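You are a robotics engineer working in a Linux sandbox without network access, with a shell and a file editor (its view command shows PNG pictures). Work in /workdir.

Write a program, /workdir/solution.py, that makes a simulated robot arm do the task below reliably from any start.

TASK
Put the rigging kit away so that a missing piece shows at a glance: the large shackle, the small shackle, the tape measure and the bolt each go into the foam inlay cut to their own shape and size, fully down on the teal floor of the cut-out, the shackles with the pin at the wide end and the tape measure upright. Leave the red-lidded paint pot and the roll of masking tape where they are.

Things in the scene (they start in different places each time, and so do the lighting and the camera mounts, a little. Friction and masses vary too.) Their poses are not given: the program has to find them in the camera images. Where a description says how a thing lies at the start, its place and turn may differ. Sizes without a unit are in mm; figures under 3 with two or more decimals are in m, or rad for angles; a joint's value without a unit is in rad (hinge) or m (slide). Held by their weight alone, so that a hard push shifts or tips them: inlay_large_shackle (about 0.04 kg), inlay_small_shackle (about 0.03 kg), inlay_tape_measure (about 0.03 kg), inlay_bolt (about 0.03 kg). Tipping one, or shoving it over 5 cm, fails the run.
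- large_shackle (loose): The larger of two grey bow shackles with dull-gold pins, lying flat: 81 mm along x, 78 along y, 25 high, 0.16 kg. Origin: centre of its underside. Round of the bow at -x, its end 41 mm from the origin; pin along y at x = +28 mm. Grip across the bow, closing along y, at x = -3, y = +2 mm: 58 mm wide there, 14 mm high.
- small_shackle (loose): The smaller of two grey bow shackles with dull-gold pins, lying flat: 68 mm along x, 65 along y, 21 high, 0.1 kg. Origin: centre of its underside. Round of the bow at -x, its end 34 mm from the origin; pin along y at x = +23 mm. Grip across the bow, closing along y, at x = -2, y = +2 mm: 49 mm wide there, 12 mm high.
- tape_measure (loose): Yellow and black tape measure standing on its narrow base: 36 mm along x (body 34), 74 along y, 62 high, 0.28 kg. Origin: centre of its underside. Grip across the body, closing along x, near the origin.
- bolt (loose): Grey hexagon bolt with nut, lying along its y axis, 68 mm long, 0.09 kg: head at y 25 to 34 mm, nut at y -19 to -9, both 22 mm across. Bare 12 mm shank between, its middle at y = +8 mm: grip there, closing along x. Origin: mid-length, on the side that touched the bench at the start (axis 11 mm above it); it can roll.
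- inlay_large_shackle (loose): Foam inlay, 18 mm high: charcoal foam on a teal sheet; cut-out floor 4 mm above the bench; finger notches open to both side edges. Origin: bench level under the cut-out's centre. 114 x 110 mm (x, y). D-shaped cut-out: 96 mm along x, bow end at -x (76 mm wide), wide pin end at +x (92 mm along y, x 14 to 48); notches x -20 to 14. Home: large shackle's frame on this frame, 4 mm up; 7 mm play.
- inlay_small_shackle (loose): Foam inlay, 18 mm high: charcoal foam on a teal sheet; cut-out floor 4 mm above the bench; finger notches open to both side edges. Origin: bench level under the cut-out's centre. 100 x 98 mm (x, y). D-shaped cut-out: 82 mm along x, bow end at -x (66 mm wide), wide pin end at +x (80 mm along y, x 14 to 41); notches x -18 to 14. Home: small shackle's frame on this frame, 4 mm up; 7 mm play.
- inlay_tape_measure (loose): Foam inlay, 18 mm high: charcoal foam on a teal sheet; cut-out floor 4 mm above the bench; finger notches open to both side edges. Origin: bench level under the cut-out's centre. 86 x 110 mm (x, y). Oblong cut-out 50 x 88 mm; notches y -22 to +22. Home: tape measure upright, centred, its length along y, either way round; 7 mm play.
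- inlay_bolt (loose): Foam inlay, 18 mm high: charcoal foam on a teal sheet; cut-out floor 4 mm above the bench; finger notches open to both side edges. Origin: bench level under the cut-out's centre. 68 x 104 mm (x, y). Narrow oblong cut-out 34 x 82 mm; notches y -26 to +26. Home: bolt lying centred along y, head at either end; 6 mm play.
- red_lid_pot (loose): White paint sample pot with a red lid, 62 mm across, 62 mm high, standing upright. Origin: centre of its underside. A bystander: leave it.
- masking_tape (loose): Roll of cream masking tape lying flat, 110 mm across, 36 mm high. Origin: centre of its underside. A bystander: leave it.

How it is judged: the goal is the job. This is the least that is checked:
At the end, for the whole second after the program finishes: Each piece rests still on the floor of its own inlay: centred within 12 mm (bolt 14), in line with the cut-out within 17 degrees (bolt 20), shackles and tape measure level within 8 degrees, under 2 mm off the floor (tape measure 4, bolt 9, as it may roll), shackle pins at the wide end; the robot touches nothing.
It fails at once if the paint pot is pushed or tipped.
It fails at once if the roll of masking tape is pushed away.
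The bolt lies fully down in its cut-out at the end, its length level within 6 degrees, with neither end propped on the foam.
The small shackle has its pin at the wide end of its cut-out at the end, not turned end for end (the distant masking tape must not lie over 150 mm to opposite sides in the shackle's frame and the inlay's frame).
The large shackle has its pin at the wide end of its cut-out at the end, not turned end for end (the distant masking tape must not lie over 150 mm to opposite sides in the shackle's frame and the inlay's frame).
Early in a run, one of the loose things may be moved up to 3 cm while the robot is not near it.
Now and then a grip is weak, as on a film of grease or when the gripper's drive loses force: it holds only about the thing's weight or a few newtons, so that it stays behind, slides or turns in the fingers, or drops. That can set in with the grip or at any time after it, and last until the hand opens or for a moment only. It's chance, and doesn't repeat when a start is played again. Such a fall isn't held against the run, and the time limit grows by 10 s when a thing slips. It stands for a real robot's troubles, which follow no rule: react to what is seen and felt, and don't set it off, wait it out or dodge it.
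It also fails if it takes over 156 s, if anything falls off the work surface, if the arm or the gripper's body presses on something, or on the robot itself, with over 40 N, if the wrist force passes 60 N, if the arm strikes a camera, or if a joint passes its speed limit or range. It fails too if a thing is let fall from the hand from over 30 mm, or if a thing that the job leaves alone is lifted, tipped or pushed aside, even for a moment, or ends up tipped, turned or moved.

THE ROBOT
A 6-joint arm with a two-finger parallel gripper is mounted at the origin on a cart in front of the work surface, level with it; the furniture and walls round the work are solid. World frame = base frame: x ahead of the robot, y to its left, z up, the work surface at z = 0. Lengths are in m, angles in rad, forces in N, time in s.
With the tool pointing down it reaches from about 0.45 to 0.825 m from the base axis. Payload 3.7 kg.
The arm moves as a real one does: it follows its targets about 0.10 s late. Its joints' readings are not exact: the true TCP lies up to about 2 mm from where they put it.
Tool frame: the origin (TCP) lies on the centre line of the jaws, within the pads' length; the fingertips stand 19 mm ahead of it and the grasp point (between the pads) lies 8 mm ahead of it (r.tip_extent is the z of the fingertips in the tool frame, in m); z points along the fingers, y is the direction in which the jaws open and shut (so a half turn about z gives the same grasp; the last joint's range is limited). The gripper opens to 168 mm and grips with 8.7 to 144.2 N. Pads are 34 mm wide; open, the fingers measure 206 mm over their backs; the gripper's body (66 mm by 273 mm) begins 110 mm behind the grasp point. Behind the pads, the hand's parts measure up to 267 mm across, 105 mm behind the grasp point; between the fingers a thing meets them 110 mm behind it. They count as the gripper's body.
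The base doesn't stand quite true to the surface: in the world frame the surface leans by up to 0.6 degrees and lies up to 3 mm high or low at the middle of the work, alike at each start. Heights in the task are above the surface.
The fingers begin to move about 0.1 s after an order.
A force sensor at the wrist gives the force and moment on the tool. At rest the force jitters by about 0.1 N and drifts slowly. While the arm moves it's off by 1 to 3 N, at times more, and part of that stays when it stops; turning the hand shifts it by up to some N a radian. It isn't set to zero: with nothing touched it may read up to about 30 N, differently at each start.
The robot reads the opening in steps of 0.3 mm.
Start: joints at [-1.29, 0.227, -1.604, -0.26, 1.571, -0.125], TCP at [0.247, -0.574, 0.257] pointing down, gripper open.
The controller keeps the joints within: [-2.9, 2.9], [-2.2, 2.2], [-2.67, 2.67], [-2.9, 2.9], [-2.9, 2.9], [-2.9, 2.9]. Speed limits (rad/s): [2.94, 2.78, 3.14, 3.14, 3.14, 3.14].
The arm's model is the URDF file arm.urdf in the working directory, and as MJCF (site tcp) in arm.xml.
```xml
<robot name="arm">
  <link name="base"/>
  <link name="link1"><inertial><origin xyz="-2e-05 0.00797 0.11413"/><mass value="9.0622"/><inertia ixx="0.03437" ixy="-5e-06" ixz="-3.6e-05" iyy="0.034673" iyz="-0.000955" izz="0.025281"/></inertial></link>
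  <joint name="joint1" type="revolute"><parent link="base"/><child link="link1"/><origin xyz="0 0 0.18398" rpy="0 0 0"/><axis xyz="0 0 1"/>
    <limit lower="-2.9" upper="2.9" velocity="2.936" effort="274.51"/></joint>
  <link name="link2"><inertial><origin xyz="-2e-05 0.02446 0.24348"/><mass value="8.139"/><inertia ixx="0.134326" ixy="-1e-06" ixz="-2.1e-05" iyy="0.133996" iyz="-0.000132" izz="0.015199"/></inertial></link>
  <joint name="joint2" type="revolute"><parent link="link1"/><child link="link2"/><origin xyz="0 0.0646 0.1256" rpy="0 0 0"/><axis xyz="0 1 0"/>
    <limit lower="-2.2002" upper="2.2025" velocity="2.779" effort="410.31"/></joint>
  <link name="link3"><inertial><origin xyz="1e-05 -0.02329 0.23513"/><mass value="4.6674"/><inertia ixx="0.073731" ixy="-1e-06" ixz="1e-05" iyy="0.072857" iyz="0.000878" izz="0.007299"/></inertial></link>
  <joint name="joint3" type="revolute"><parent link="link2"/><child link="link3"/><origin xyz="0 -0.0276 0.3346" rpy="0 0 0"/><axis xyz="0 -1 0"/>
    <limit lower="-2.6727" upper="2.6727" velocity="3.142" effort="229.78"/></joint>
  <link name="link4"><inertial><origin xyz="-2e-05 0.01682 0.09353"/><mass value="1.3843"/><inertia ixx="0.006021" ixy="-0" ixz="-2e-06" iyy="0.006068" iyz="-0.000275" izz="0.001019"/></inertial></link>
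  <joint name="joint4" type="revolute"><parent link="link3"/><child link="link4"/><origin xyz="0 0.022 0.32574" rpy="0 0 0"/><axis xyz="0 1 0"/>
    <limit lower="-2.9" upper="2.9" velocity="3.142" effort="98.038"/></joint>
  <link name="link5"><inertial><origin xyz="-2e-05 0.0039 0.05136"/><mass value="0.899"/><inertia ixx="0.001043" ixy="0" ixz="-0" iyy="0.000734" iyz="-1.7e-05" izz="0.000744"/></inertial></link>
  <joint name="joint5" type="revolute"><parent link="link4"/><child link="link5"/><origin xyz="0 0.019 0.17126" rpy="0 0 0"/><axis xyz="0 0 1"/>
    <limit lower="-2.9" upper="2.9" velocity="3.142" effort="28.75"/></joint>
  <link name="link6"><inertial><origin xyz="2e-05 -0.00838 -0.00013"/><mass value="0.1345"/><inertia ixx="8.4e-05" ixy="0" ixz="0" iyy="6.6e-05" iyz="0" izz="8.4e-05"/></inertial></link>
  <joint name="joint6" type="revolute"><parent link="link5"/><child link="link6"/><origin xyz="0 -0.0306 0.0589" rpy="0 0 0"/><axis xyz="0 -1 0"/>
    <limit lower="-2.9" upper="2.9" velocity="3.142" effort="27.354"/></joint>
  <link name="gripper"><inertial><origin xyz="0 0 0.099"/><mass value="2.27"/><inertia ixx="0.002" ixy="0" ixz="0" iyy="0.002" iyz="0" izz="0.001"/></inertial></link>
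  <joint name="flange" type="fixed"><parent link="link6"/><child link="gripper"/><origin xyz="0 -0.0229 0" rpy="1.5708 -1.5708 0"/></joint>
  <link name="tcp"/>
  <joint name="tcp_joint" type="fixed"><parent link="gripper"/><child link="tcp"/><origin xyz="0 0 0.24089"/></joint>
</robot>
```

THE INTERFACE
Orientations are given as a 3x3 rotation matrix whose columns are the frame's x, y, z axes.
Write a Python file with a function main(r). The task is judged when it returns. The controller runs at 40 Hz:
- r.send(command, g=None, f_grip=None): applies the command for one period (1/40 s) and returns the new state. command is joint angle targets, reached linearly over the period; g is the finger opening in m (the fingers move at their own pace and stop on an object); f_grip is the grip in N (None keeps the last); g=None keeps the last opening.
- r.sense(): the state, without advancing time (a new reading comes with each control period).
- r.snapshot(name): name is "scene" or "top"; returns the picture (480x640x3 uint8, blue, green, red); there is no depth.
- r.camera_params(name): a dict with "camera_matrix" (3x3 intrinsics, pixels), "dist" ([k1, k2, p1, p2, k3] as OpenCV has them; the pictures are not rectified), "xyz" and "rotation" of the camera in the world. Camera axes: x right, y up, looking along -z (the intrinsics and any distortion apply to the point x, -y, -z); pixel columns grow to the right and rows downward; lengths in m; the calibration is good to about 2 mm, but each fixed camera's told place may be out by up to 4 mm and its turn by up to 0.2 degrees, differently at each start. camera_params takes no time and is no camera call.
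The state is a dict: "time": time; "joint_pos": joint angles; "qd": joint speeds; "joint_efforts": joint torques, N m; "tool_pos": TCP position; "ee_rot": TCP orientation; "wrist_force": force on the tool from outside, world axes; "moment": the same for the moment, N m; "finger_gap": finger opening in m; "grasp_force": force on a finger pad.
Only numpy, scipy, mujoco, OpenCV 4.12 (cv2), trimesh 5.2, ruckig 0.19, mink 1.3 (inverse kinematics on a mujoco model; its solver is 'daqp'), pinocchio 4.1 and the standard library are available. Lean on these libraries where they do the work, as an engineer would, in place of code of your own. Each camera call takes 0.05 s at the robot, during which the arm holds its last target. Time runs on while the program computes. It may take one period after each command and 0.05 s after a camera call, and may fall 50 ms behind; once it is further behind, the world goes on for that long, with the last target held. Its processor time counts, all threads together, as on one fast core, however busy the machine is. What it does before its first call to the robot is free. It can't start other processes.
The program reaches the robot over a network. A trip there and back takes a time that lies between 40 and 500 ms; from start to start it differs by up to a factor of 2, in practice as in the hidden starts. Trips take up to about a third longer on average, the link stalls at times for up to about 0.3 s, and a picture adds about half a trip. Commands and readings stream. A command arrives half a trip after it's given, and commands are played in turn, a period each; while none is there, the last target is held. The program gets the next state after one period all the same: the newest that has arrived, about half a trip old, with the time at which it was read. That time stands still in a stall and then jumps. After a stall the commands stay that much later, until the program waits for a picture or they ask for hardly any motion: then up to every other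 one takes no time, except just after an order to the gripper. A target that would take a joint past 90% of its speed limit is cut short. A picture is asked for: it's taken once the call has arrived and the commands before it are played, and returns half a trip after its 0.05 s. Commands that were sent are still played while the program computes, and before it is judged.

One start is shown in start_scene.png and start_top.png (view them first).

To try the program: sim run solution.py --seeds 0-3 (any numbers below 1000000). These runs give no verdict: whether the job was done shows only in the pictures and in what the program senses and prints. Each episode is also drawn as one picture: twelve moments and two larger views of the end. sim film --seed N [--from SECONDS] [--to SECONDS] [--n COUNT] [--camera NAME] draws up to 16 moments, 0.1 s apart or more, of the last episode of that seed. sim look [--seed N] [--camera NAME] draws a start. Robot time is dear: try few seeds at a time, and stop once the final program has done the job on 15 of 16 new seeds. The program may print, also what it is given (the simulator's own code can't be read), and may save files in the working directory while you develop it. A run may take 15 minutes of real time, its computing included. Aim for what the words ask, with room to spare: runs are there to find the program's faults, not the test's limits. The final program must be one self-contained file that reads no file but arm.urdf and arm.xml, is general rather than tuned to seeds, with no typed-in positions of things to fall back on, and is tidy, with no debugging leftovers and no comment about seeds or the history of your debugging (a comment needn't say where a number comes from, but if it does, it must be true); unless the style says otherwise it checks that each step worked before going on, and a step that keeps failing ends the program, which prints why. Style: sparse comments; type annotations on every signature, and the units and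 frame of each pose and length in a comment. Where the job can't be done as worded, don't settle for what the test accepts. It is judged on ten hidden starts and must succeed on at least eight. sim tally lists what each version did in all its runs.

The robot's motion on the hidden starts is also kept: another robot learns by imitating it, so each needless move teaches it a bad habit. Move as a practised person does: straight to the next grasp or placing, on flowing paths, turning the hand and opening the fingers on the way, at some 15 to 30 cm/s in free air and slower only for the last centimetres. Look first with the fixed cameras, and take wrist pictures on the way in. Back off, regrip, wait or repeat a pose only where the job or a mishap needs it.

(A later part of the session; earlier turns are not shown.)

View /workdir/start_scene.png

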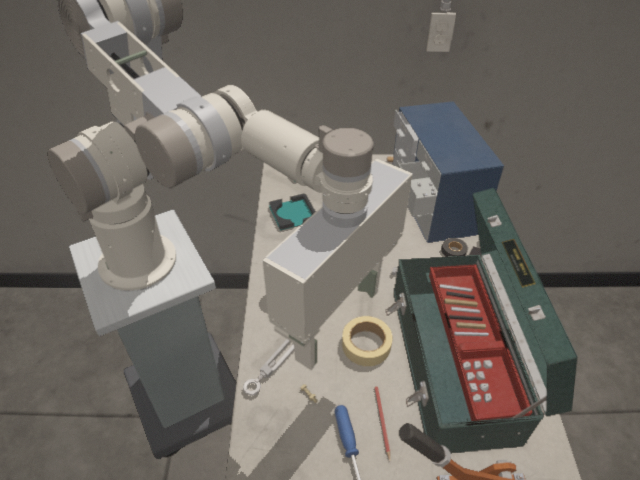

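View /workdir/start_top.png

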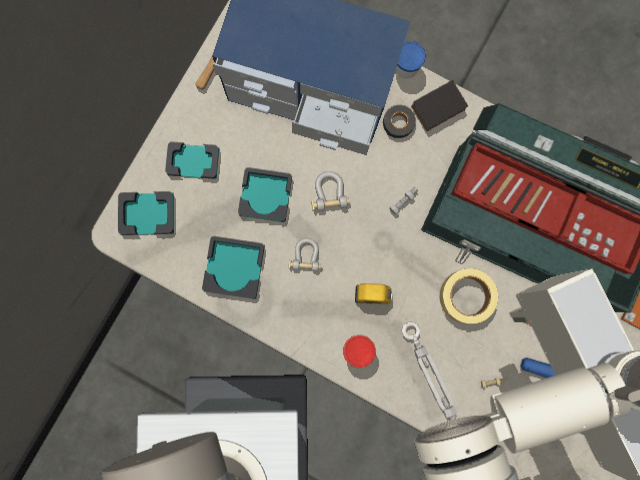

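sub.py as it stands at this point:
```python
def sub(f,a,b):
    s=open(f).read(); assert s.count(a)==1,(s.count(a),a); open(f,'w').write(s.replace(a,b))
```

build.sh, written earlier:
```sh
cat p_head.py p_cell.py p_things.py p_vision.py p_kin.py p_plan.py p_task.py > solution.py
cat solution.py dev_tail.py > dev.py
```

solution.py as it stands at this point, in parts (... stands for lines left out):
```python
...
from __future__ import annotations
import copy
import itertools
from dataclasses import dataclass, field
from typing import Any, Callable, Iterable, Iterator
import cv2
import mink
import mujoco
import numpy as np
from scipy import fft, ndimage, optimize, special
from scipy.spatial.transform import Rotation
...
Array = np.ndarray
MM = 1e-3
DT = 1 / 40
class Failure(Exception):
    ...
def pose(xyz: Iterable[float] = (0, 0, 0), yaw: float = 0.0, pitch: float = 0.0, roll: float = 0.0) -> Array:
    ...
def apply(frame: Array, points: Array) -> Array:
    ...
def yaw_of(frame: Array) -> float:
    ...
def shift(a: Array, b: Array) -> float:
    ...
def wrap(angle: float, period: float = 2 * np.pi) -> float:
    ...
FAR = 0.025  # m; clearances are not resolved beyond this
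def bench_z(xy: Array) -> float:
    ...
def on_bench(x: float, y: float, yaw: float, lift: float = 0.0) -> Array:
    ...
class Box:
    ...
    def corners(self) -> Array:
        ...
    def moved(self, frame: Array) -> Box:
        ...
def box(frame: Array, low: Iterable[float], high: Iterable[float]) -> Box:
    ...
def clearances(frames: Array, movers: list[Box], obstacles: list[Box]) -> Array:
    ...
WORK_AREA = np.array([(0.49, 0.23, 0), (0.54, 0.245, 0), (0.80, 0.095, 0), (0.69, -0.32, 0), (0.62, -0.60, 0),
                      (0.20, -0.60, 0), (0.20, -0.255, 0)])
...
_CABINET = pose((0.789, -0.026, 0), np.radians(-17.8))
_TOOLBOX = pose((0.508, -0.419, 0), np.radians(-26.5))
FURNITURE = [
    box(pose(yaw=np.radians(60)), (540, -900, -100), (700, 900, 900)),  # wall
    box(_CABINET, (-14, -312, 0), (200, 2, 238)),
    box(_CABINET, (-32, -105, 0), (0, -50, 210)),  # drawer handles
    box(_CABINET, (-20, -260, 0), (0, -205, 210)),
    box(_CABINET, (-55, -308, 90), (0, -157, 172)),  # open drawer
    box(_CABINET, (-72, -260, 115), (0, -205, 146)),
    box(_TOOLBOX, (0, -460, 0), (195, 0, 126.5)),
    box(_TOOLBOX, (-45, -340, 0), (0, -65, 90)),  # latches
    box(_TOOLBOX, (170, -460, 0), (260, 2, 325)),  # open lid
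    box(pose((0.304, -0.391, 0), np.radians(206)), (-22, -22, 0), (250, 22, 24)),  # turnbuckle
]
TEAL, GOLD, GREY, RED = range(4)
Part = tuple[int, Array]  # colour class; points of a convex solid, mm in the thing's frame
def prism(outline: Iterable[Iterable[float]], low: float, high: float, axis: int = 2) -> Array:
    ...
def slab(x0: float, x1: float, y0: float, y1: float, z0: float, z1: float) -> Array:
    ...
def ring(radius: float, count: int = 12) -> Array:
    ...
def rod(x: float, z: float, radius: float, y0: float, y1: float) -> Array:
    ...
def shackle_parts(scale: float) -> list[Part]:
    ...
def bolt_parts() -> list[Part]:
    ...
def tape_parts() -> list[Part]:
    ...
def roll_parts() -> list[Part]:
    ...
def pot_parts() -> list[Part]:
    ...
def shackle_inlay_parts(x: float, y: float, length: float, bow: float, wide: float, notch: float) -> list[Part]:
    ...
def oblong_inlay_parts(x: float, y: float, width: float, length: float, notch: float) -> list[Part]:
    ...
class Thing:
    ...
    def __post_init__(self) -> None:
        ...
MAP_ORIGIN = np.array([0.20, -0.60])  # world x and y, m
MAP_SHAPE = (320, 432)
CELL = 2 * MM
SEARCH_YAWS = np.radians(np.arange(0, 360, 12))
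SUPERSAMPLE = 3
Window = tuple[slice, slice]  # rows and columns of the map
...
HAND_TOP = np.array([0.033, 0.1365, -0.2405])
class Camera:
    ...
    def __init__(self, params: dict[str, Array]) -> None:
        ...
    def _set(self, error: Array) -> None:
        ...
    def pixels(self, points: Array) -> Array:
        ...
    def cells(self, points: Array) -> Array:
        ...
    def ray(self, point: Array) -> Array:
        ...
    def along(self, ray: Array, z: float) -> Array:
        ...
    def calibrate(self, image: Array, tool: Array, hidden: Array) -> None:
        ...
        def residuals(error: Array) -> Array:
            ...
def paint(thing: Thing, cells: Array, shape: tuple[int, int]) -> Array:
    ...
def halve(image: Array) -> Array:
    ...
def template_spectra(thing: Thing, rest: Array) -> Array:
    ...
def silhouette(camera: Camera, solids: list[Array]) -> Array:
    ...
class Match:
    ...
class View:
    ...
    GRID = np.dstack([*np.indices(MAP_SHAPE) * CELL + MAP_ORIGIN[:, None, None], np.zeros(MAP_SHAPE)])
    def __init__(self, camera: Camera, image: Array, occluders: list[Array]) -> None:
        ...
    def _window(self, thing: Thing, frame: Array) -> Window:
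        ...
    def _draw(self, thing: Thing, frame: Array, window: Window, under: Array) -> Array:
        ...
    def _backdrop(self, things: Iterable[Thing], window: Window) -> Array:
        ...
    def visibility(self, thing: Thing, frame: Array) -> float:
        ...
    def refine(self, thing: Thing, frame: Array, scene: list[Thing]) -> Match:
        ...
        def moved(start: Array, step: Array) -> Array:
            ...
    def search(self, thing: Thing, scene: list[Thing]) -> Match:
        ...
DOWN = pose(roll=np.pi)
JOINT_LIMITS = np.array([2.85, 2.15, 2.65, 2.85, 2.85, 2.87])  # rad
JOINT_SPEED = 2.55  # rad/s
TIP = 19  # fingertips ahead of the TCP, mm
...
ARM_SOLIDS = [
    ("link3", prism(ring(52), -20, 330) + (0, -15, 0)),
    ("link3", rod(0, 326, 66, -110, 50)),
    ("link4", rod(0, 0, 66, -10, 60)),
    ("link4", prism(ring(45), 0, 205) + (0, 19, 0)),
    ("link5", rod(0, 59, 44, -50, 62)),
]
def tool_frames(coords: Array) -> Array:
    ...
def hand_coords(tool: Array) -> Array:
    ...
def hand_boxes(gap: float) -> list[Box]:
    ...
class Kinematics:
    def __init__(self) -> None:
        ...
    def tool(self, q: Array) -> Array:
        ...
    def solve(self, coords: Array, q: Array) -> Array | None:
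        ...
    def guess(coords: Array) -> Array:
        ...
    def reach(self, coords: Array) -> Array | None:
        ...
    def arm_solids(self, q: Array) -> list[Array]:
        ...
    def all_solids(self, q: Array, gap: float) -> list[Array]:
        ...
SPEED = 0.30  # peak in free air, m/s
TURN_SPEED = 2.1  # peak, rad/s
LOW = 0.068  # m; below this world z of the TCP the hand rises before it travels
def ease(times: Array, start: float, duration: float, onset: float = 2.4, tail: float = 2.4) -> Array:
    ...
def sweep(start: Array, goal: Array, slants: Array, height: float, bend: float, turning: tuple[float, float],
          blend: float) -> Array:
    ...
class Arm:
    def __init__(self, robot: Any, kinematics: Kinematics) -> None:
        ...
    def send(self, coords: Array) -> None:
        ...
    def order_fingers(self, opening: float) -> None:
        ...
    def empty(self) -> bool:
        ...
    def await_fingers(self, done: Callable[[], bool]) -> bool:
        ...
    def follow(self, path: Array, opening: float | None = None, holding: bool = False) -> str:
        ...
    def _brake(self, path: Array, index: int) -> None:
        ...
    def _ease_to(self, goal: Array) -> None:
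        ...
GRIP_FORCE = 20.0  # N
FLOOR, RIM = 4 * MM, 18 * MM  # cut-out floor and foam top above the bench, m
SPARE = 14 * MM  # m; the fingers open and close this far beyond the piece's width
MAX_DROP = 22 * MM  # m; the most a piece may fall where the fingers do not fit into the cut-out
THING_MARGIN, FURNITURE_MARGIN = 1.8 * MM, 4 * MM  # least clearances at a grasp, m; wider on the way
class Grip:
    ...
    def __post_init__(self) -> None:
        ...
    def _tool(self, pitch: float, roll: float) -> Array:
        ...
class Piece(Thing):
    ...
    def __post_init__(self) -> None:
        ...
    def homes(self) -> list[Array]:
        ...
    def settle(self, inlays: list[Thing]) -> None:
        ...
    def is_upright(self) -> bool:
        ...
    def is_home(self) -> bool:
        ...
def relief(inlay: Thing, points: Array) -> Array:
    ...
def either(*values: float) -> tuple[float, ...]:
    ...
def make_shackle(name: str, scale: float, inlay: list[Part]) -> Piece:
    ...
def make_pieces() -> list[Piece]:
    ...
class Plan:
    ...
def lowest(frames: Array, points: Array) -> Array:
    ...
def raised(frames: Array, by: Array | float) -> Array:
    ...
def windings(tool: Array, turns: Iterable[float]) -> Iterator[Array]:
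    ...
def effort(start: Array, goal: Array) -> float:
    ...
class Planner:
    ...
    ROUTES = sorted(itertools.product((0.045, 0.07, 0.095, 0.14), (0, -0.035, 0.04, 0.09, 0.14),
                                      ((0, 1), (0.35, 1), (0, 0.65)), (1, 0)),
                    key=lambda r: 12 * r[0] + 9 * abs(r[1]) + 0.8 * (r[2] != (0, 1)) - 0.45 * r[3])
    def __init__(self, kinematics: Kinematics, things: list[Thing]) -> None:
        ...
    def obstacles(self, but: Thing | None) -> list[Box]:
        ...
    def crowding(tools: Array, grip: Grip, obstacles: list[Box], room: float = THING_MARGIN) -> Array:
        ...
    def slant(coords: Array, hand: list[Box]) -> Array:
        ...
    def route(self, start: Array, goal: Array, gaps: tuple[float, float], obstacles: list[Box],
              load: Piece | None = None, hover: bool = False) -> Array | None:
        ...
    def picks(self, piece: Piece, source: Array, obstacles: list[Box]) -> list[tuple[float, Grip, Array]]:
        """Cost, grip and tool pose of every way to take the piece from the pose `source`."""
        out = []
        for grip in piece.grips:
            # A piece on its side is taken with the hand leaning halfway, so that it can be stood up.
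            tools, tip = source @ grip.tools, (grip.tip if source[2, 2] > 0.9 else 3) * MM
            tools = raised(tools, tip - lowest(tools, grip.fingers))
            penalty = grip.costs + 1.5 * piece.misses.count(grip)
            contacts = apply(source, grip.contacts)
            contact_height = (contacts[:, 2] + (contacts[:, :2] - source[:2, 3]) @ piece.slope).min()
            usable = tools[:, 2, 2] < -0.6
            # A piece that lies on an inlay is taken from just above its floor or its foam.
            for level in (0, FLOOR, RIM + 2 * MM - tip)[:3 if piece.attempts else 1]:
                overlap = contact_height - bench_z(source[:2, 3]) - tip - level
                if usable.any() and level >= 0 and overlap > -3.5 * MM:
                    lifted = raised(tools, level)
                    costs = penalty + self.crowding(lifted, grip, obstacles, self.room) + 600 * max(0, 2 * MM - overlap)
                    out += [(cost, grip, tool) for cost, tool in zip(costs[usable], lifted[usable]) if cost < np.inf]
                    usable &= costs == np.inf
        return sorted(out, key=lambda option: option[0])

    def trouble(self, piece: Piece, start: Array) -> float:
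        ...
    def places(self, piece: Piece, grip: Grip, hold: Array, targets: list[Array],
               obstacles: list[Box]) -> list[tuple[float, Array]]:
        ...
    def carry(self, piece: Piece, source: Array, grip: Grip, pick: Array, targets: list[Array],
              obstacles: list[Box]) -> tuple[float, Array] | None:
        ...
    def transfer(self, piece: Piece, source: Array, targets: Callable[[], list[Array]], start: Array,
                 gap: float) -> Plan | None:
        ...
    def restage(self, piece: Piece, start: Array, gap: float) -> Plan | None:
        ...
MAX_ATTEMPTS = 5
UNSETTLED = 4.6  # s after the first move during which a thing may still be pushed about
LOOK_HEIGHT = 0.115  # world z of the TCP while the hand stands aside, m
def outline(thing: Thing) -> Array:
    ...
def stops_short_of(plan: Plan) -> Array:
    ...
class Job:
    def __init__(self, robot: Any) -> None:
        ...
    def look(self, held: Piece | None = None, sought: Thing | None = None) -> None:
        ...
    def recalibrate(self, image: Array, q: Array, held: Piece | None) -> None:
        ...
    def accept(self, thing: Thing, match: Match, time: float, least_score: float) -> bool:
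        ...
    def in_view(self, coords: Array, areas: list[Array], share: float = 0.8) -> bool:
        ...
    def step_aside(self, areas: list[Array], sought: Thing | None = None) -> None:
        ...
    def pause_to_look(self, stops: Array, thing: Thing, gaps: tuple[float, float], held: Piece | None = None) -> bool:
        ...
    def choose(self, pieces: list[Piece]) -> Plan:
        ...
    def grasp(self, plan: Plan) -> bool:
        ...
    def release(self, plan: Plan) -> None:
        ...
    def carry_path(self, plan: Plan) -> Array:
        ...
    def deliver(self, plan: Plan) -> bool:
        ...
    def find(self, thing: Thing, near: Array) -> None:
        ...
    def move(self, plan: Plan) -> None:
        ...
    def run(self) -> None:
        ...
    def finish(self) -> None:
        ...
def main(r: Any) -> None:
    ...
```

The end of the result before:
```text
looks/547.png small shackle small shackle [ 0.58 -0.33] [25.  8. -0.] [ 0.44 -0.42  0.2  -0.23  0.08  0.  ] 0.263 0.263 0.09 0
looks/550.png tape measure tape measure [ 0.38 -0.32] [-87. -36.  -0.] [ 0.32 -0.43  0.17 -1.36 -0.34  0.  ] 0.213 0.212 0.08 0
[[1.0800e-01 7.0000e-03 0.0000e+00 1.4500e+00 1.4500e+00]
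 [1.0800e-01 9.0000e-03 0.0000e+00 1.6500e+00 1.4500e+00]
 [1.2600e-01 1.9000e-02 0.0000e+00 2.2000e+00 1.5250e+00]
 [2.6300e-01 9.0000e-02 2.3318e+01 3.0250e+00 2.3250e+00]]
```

```bash
cd /workdir && cat > force_tail.py <<'E'

_tr=Planner.trouble
Planner.trouble=lambda s,p,st:_tr(s,p,st)-5*(p.name=='small shackle')
E
cat dev.py force_tail.py > exp_force.py; sim run dev.py --seeds 126 | grep -v drawn| cut -c1-200; sim run exp_force.py --seeds 101 | grep -v drawn| cut -c1-200
```

```text
seed 126: ran (33.75 s, 1.77 s of it while the program computed)
  peaks (forces smoothed over 0.04 s; joint_speed as a share of its limit): {'wrist_N': 7.37, 'joint_speed': 0.54}
  printed:
    2.8 tape measure grip 1 at [ 0.384 -0.307] [ 3.  0. -0.]  gyaw 0
          gap [66.2 66.2]/66.0 mintip 18.5 endtip 23.7 F 7 lean [ 0. -0.]
    9.3 bolt grip 0 at [ 0.509 -0.336] [-76.   0.   5.]  gyaw 90
      look 11.8  [tape measure moved [-0.1  0.2]]
          gap [18.2 18.2]/20.0 mintip 5.5 endtip 10.5 F 5 lean [-0.  5.]
    15.5 small shackle grip 4 at [ 0.415 -0.195] [-93.   0.  -0.]  gyaw 90
      look 17.5  [bolt moved [0.8 1. ]]
          gap [66. 66.]/66.8 mintip 3.4 endtip 21.0 F 6 lean [ 0. -0.]
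    22.7 large shackle grip 6 at [ 0.606 -0.274] [-16.  -6.  -0.]  gyaw 134
      look 26.2  [small shackle moved [-1.4  1.6]]
          gap [85. 85.]/88.0 mintip 3.5 endtip 21.3 F 5 lean [-0. -6.]
      look 31.9  [large shackle moved [0.7 2.6]]
    DONE 32.3
       large [3.7 2.4] 4.9   small [-1.2  1.8] 0.9   tape  [ 0.6 -0.3] 0.4   bolt [0.1 1.4] 0.8  id 0.33858
1 run
seed 101: ran (41.53 s, 2.86 s of it while the program computed)
  peaks (forces smoothed over 0.04 s; joint_speed as a share of its limit): {'wrist_N': 8.64, 'joint_speed': 0.62}
  printed:
    2.7 small shackle grip 4 at [ 0.455 -0.278] [-65.   0.  -0.]  gyaw 90
          gap [66. 66.]/66.8 mintip 3.2 endtip 20.9 F 3 lean [ 0. -0.]
    8.6 tape measure grip 0 at [ 0.398 -0.192] [-45.   0.   0.]  gyaw 90
      look 11.6  ?small shackle
      look 15.3  [small shackle moved [ 0.1 -5.3]]
          gap [34.8 34.8]/34.5 mintip 20.7 endtip 27.7 F 10 lean [ 0. -0.]
    15.6 bolt grip 0 at [ 0.4   -0.344] [-45.   0.   0.]  gyaw 90
      look 19.5  [tape measure moved [0.5 2.1]]
          gap [18.5 18.5]/20.0 mintip 5.4 endtip 10.4 F 3 lean [ 0. -0.]
    24.1 large shackle grip 9 at [ 0.585 -0.307] [-154.    0.   -0.] RESTAGE gyaw 41
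      look 27.3  [bolt moved [6.3 2.6]]
          gap [91.1 91.1]/92.8 mintip 3.3 endtip 3.7 F 4 lean [ 0. -0.]
      look 31.4  [large shackle moved [-0.3 -0.8]]
    32.3 large shackle grip 2 at [ 0.54  -0.291] [-188.  -10.   -0.]  gyaw 8
          gap [53.5 53.5]/57.0 mintip 7.2 endtip 21.3 F 4 lean [-17.  -5.]
      look 39.8  [large shackle moved [ 3.3 -2.3]]
    DONE 40.2
       large [ 5.4 -3.1] -6.2   small [-0.3 -5. ] 1.2   tape  [1.3 2.5] 1.5   bolt [5.7 2.4] -0.4  id 0.31625
1 run
```

```bash
cd /workdir && export OMP_NUM_THREADS=1; python - <<'E'
from sub import sub
sub('p_plan.py','[:3 if piece.attempts else 1]','[:3 if on_inlay else 1]')
sub('p_plan.py','''        out = []
        for grip in piece.grips:''','''        out, on_inlay = [], lowest(source[None], piece.points)[0] > 1.5 * MM
        for grip in piece.grips:''')
E
sh build.sh; python -m pyflakes solution.py; python t18.py 0 | grep -v restage\ ; sed -n '/^# -* the job/,$p' solution.py | sed -n 1,40p; md5sum solution.py; sim run solution.py --seeds 140-144 | grep -v drawn | cut -c1-200
```

```text
[('n', 100), ('restage', 10)] [0.05 0.24 0.59]
# ---------------------------------------------------------------- the job

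MAX_ATTEMPTS = 5
UNSETTLED = 4.6  # s after the first move during which a thing may still be pushed about
LOOK_HEIGHT = 0.115  # world z of the TCP while the hand stands aside, m


def outline(thing: Thing) -> Array:
    """World corners of the thing's bounding box."""
    return thing.bounds.moved(thing.frame).corners()


def stops_short_of(plan: Plan) -> Array:
    """Hand coordinates for a last look before a grasp, best first: so near that nobody will move the piece."""
    start, goal = plan.approach[[0, -1]]
    centre = plan.piece.frame[:2, 3]
    bearing = np.arctan2(*(start[:2] - centre)[::-1])
    stops = [np.r_[centre + reach * np.array([np.cos(side), np.sin(side)]), height, goal[3] + turn, goal[4:]]
             for reach, height in ((0.07, 0.083), (0.095, 0.083), (0.08, 0.1))
             for side in bearing + np.radians(either(25, 50)) for turn in np.radians(either(25, 50, 75))]
    stops.sort(key=lambda stop: effort(start, stop) + 1.2 * effort(stop, goal) + stop[2])
    return np.vstack([stops, plan.approach[::-2]])


class Job:
    def __init__(self, robot: Any) -> None:
        self.pieces = make_pieces()
        self.bystanders = [Thing("masking tape", roll_parts()), Thing("paint pot", pot_parts())]
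        self.things = [piece.inlay for piece in self.pieces] + self.bystanders + self.pieces
        self.kinematics = Kinematics()
        self.planner = Planner(self.kinematics, self.things)
        self.robot = robot
        self.camera = Camera(robot.camera_params("top"))
        self.arm = Arm(robot, self.kinematics)
        self.settled = np.inf  # sightings from this time on need no second look

    def look(self, held: Piece | None = None, sought: Thing | None = None) -> None:
        """Take a picture, refine the calibration on the hand, and update everything that is in view."""
        image = self.robot.snapshot("top")
        state = self.robot.sense()
bb6ee36e7c6fbc1aecac7c2fe3be566b  solution.py
seed 140: ran (36.31 s, 1.45 s of it while the program computed)
  peaks (forces smoothed over 0.04 s; joint_speed as a share of its limit): {'wrist_N': 6.76, 'joint_speed': 0.71}
  printed:
    all four pieces are in their inlays
seed 141: ran (33.64 s, 1.5 s of it while the program computed)
  peaks (forces smoothed over 0.04 s; joint_speed as a share of its limit): {'wrist_N': 5.9, 'joint_speed': 0.68}
  printed:
    all four pieces are in their inlays
seed 142: ran (30.5 s, 1.11 s of it while the program computed)
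  peaks (forces smoothed over 0.04 s; joint_speed as a share of its limit): {'wrist_N': 6.47, 'joint_speed': 0.62}
  printed:
    all four pieces are in their inlays
seed 143: ran (41.27 s, 1.43 s of it while the program computed)
  peaks (forces smoothed over 0.04 s; joint_speed as a share of its limit): {'wrist_N': 6.08, 'joint_speed': 0.78}
  printed:
    the tape measure slipped out of the fingers
    the small shackle slipped out of the fingers
    all four pieces are in their inlays
seed 144: ran (32.19 s, 1.31 s of it while the program computed)
  peaks (forces smoothed over 0.04 s; joint_speed as a share of its limit): {'wrist_N': 6.87, 'joint_speed': 0.74}
  printed:
    all four pieces are in their inlays
5 run
```

```bash
cd /workdir && sim run solution.py --seeds 145-150 | grep -v drawn | cut -c1-200
```

```text
seed 145: ran (35.67 s, 1.21 s of it while the program computed)
  peaks (forces smoothed over 0.04 s; joint_speed as a share of its limit): {'wrist_N': 6.89, 'joint_speed': 0.57}
  printed:
    all four pieces are in their inlays
seed 146: ran (29.52 s, 1.3 s of it while the program computed)
  peaks (forces smoothed over 0.04 s; joint_speed as a share of its limit): {'wrist_N': 7.97, 'joint_speed': 0.77}
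  printed:
    all four pieces are in their inlays
seed 147: ran (32.8 s, 1.12 s of it while the program computed)
  peaks (forces smoothed over 0.04 s; joint_speed as a share of its limit): {'wrist_N': 5.93, 'joint_speed': 0.74}
  printed:
    all four pieces are in their inlays
seed 148: ran (31.21 s, 1.77 s of it while the program computed)
  peaks (forces smoothed over 0.04 s; joint_speed as a share of its limit): {'wrist_N': 8.44, 'joint_speed': 0.73}
  printed:
    all four pieces are in their inlays
seed 149: ran (35.58 s, 1.27 s of it while the program computed)
  peaks (forces smoothed over 0.04 s; joint_speed as a share of its limit): {'wrist_N': 6.37, 'joint_speed': 0.79}
  printed:
    all four pieces are in their inlays
seed 150: ran (37.11 s, 2.74 s of it while the program computed)
  peaks (forces smoothed over 0.04 s; joint_speed as a share of its limit): {'wrist_N': 6.14, 'joint_speed': 0.71}
  printed:
    the large shackle slipped out of the fingers
    all four pieces are in their inlays
6 run
```

```bash
cd /workdir && sim run solution.py --seeds 151-155 | grep -v drawn | cut -c1-200
```

```text
seed 151: ran (37.81 s, 1.8 s of it while the program computed)
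  peaks (forces smoothed over 0.04 s; joint_speed as a share of its limit): {'wrist_N': 7.65, 'joint_speed': 0.8}
  printed:
    the tape measure slipped out of the fingers
    all four pieces are in their inlays
seed 152: ran (35.28 s, 1.36 s of it while the program computed)
  peaks (forces smoothed over 0.04 s; joint_speed as a share of its limit): {'wrist_N': 5.41, 'joint_speed': 0.74}
  printed:
    all four pieces are in their inlays
seed 153: ran (32.37 s, 1.73 s of it while the program computed)
  peaks (forces smoothed over 0.04 s; joint_speed as a share of its limit): {'wrist_N': 7.03, 'joint_speed': 0.74}
  printed:
    all four pieces are in their inlays
seed 154: ran (36.18 s, 1.87 s of it while the program computed)
  peaks (forces smoothed over 0.04 s; joint_speed as a share of its limit): {'wrist_N': 6.9, 'joint_speed': 0.59}
  printed:
    all four pieces are in their inlays
seed 155: ran (40.43 s, 2.33 s of it while the program computed)
  peaks (forces smoothed over 0.04 s; joint_speed as a share of its limit): {'wrist_N': 6.28, 'joint_speed': 0.79}
  printed:
    the small shackle slipped out of the fingers
    the tape measure slipped out of the fingers
    all four pieces are in their inlays
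5 run
```

```bash
cd /workdir && python - <<'E'
import subprocess,cv2,numpy as np,glob
T=dict(zip(range(140,156),[36.31,33.64,30.5,41.27,32.19,35.67,29.52,32.8,31.21,35.58,37.11,37.81,35.28,32.37,36.18,40.43]))
tiles=[]
for s,t in T.items():
    o=subprocess.run(f'sim film --seed {s} --from {t-7.6:.1f} --to {t:.2f} --n 4 --camera top',shell=True,capture_output=True,text=True).stdout.split()[-1]
    a=cv2.imread(o); crop=lambda y,x:cv2.resize(a[y+95:y+275,x+125:x+325],None,fx=2.3,fy=2.3,interpolation=2)
    im=np.hstack([crop(0,0),crop(450,600)]); cv2.putText(im,str(s),(5,25),0,.9,(0,255,255),2); tiles.append(im)
for k in (0,1): cv2.imwrite(f'pics/end{k}.png',np.vstack([np.hstack(tiles[8*k+2*i:8*k+2*i+2]) for i in range(4)]))
E
sim tally | tail -30; md5sum solution.py
```

View /workdir/pics/end0.png

View /workdir/pics/end1.png

```text
versions 1-21: 67 runs
version 22, exp_tr.py: 1 runs, on seeds 101; peak wrist force 60 N, highest fall 0 mm, largest shift of a thing to be left alone 0 mm
version 23, solution.py: 11 runs, on seeds 101,104-113; peak wrist force 8 N, highest fall 11 mm, largest shift of a thing to be left alone 0 mm
version 24, grab.py: 4 runs, on seeds 101,104,106,113; peak wrist force 0 N, highest fall 0 mm, largest shift of a thing to be left alone 0 mm
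version 25, dev.py: 4 runs, on seeds 113,500,537,540; peak wrist force 9 N, highest fall 8 mm, largest shift of a thing to be left alone 0 mm
version 26, dev.py: 2 runs, on seeds 128,552; peak wrist force 11 N, highest fall 6 mm, largest shift of a thing to be left alone 0 mm
version 27, exp_askew.py: 1 runs, on seeds 12; peak wrist force 6 N, highest fall 5 mm, largest shift of a thing to be left alone 0 mm
version 28, solution.py: 10 runs, on seeds 120-129; peak wrist force 64 N, highest fall 9 mm, largest shift of a thing to be left alone 0 mm
version 29, exp_tr.py: 1 runs, on seeds 126; peak wrist force 64 N, highest fall 0 mm, largest shift of a thing to be left alone 0 mm
version 30, exp_near.py: 1 runs, on seeds 101; peak wrist force 2 N, highest fall 0 mm, largest shift of a thing to be left alone 0 mm
version 31, dev.py: 1 runs, on seeds 126; peak wrist force 7 N, highest fall 8 mm, largest shift of a thing to be left alone 0 mm
version 32, exp_force.py: 1 runs, on seeds 101; peak wrist force 9 N, highest fall 11 mm, largest shift of a thing to be left alone 0 mm
version 33, solution.py as it stands: 16 runs, on seeds 140-155; peak wrist force 8 N, highest fall 10 mm, largest shift of a thing to be left alone 0 mm
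bb6ee36e7c6fbc1aecac7c2fe3be566b  solution.py
```

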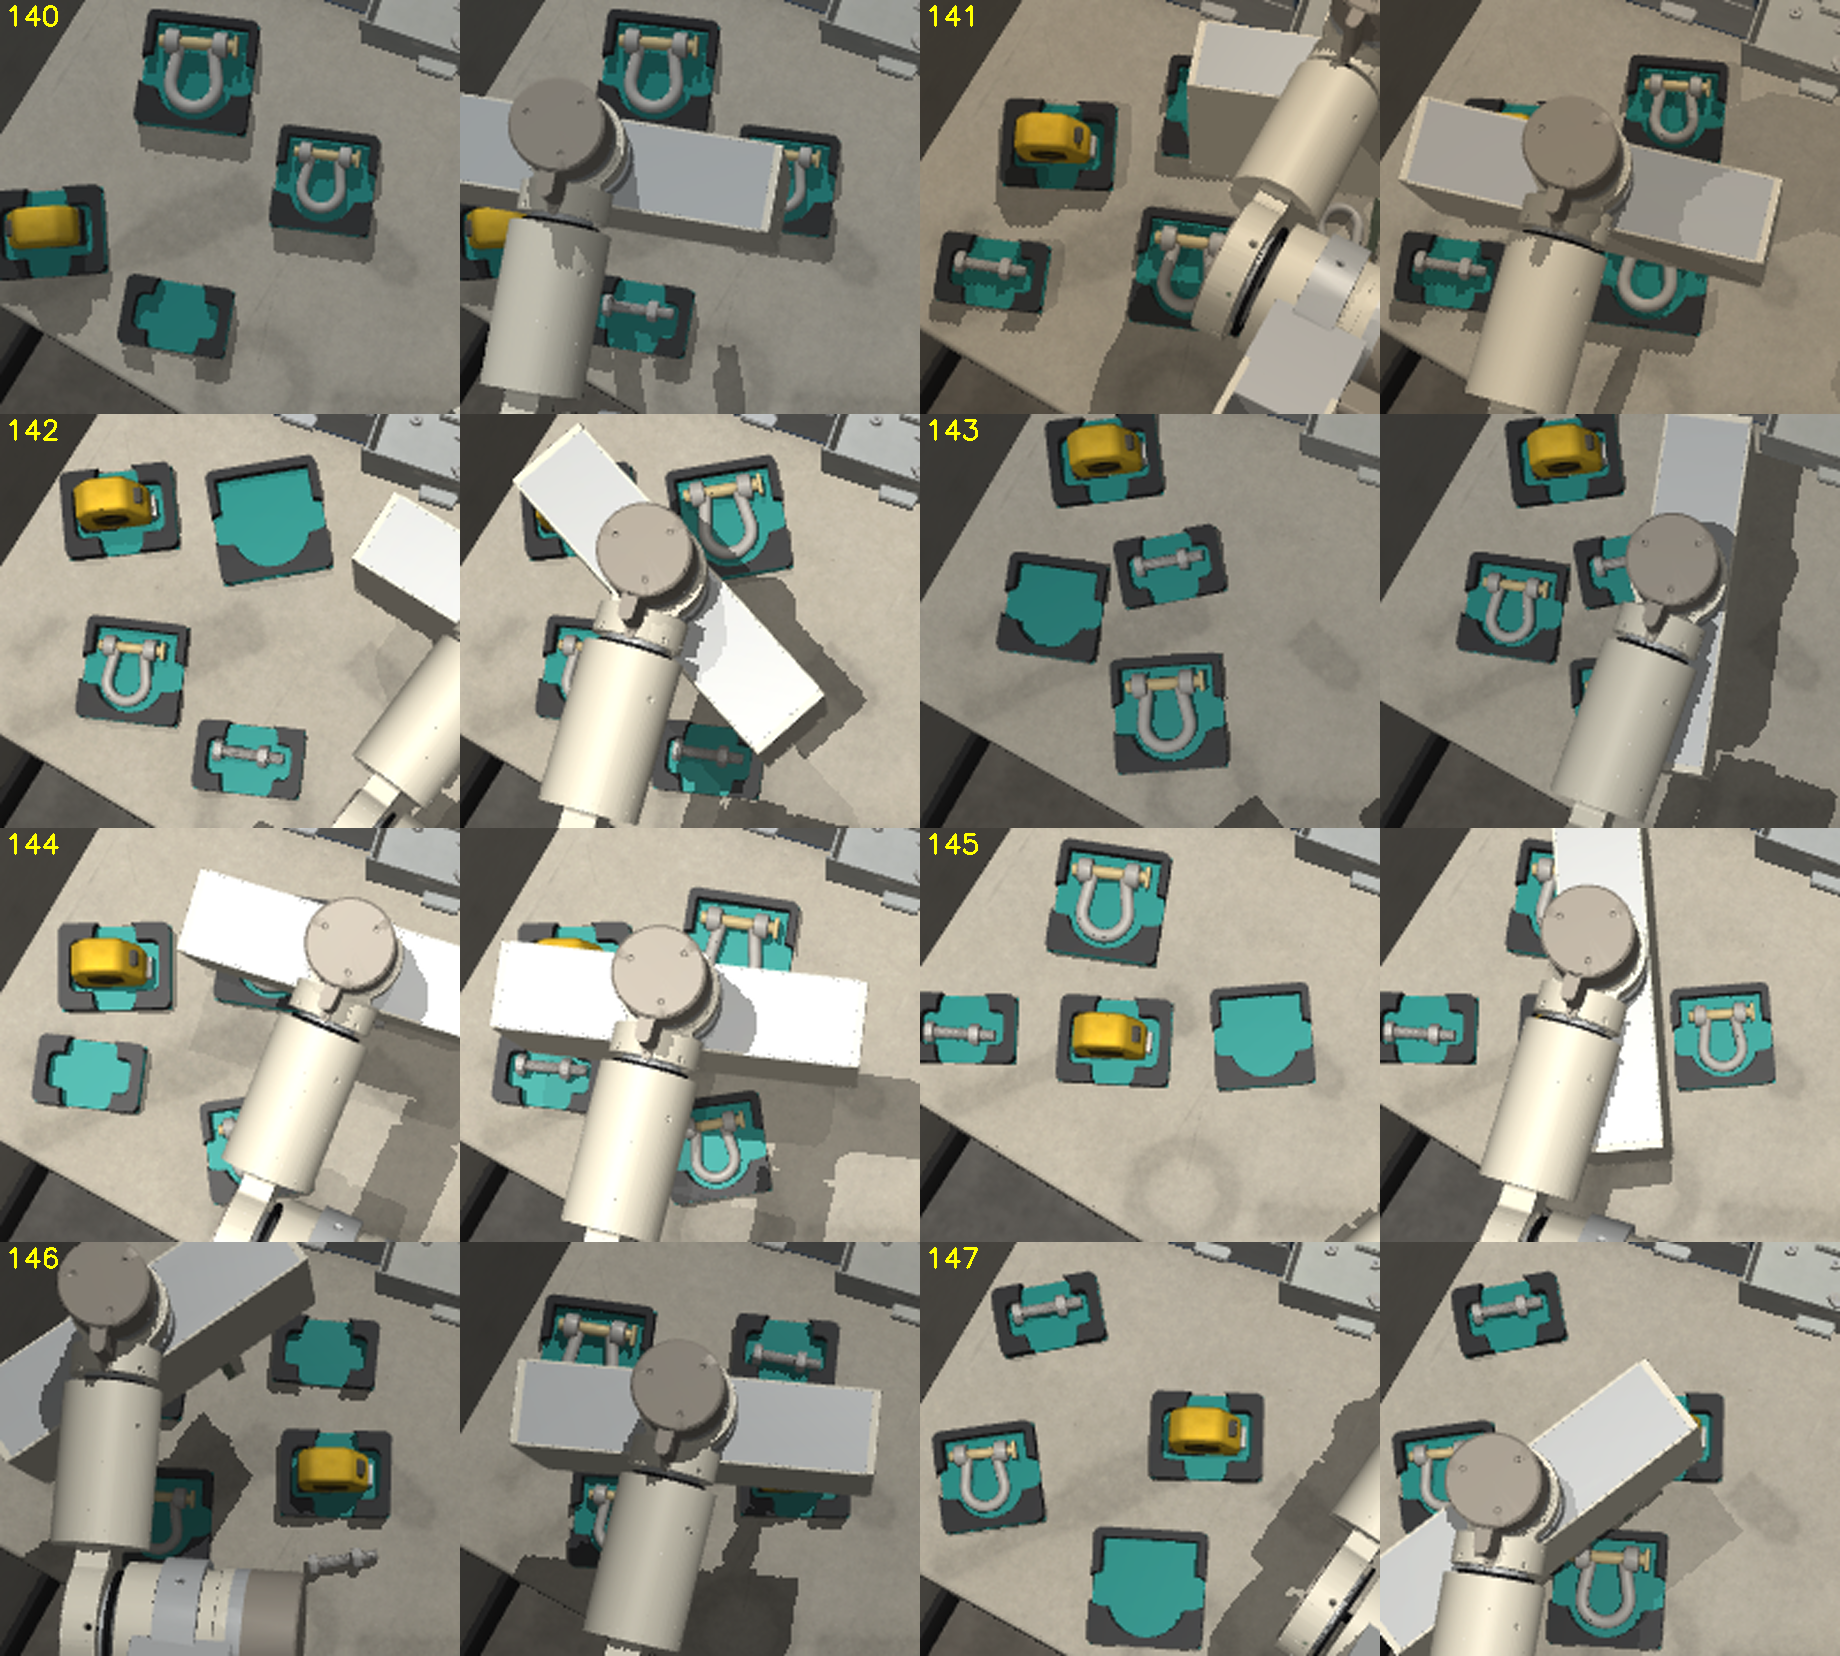

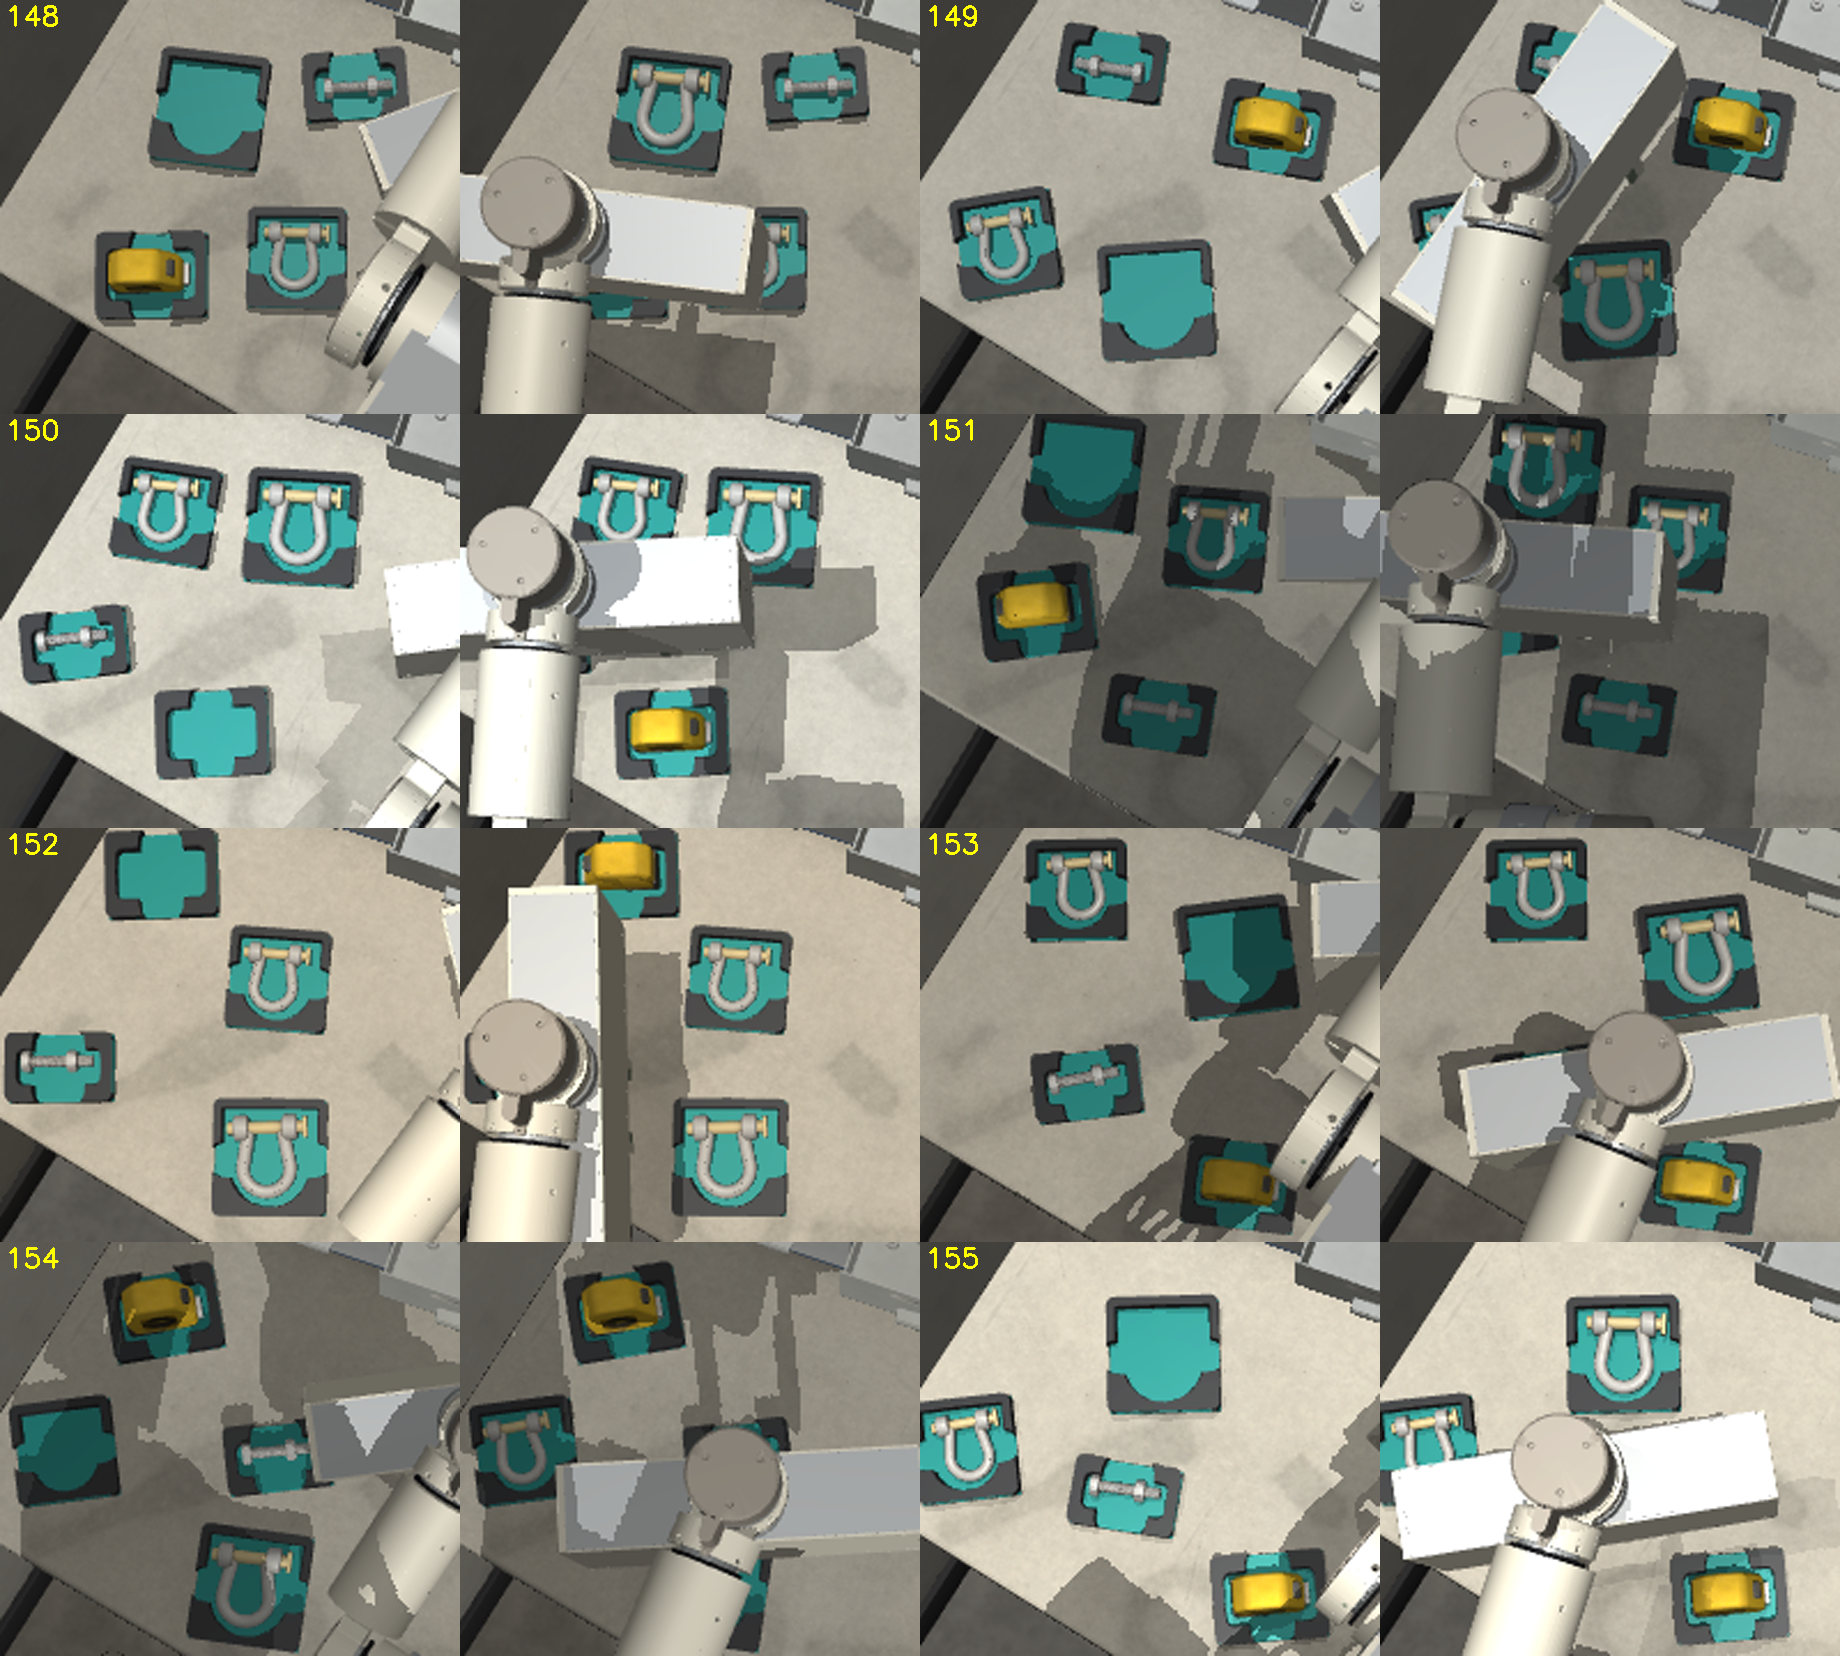

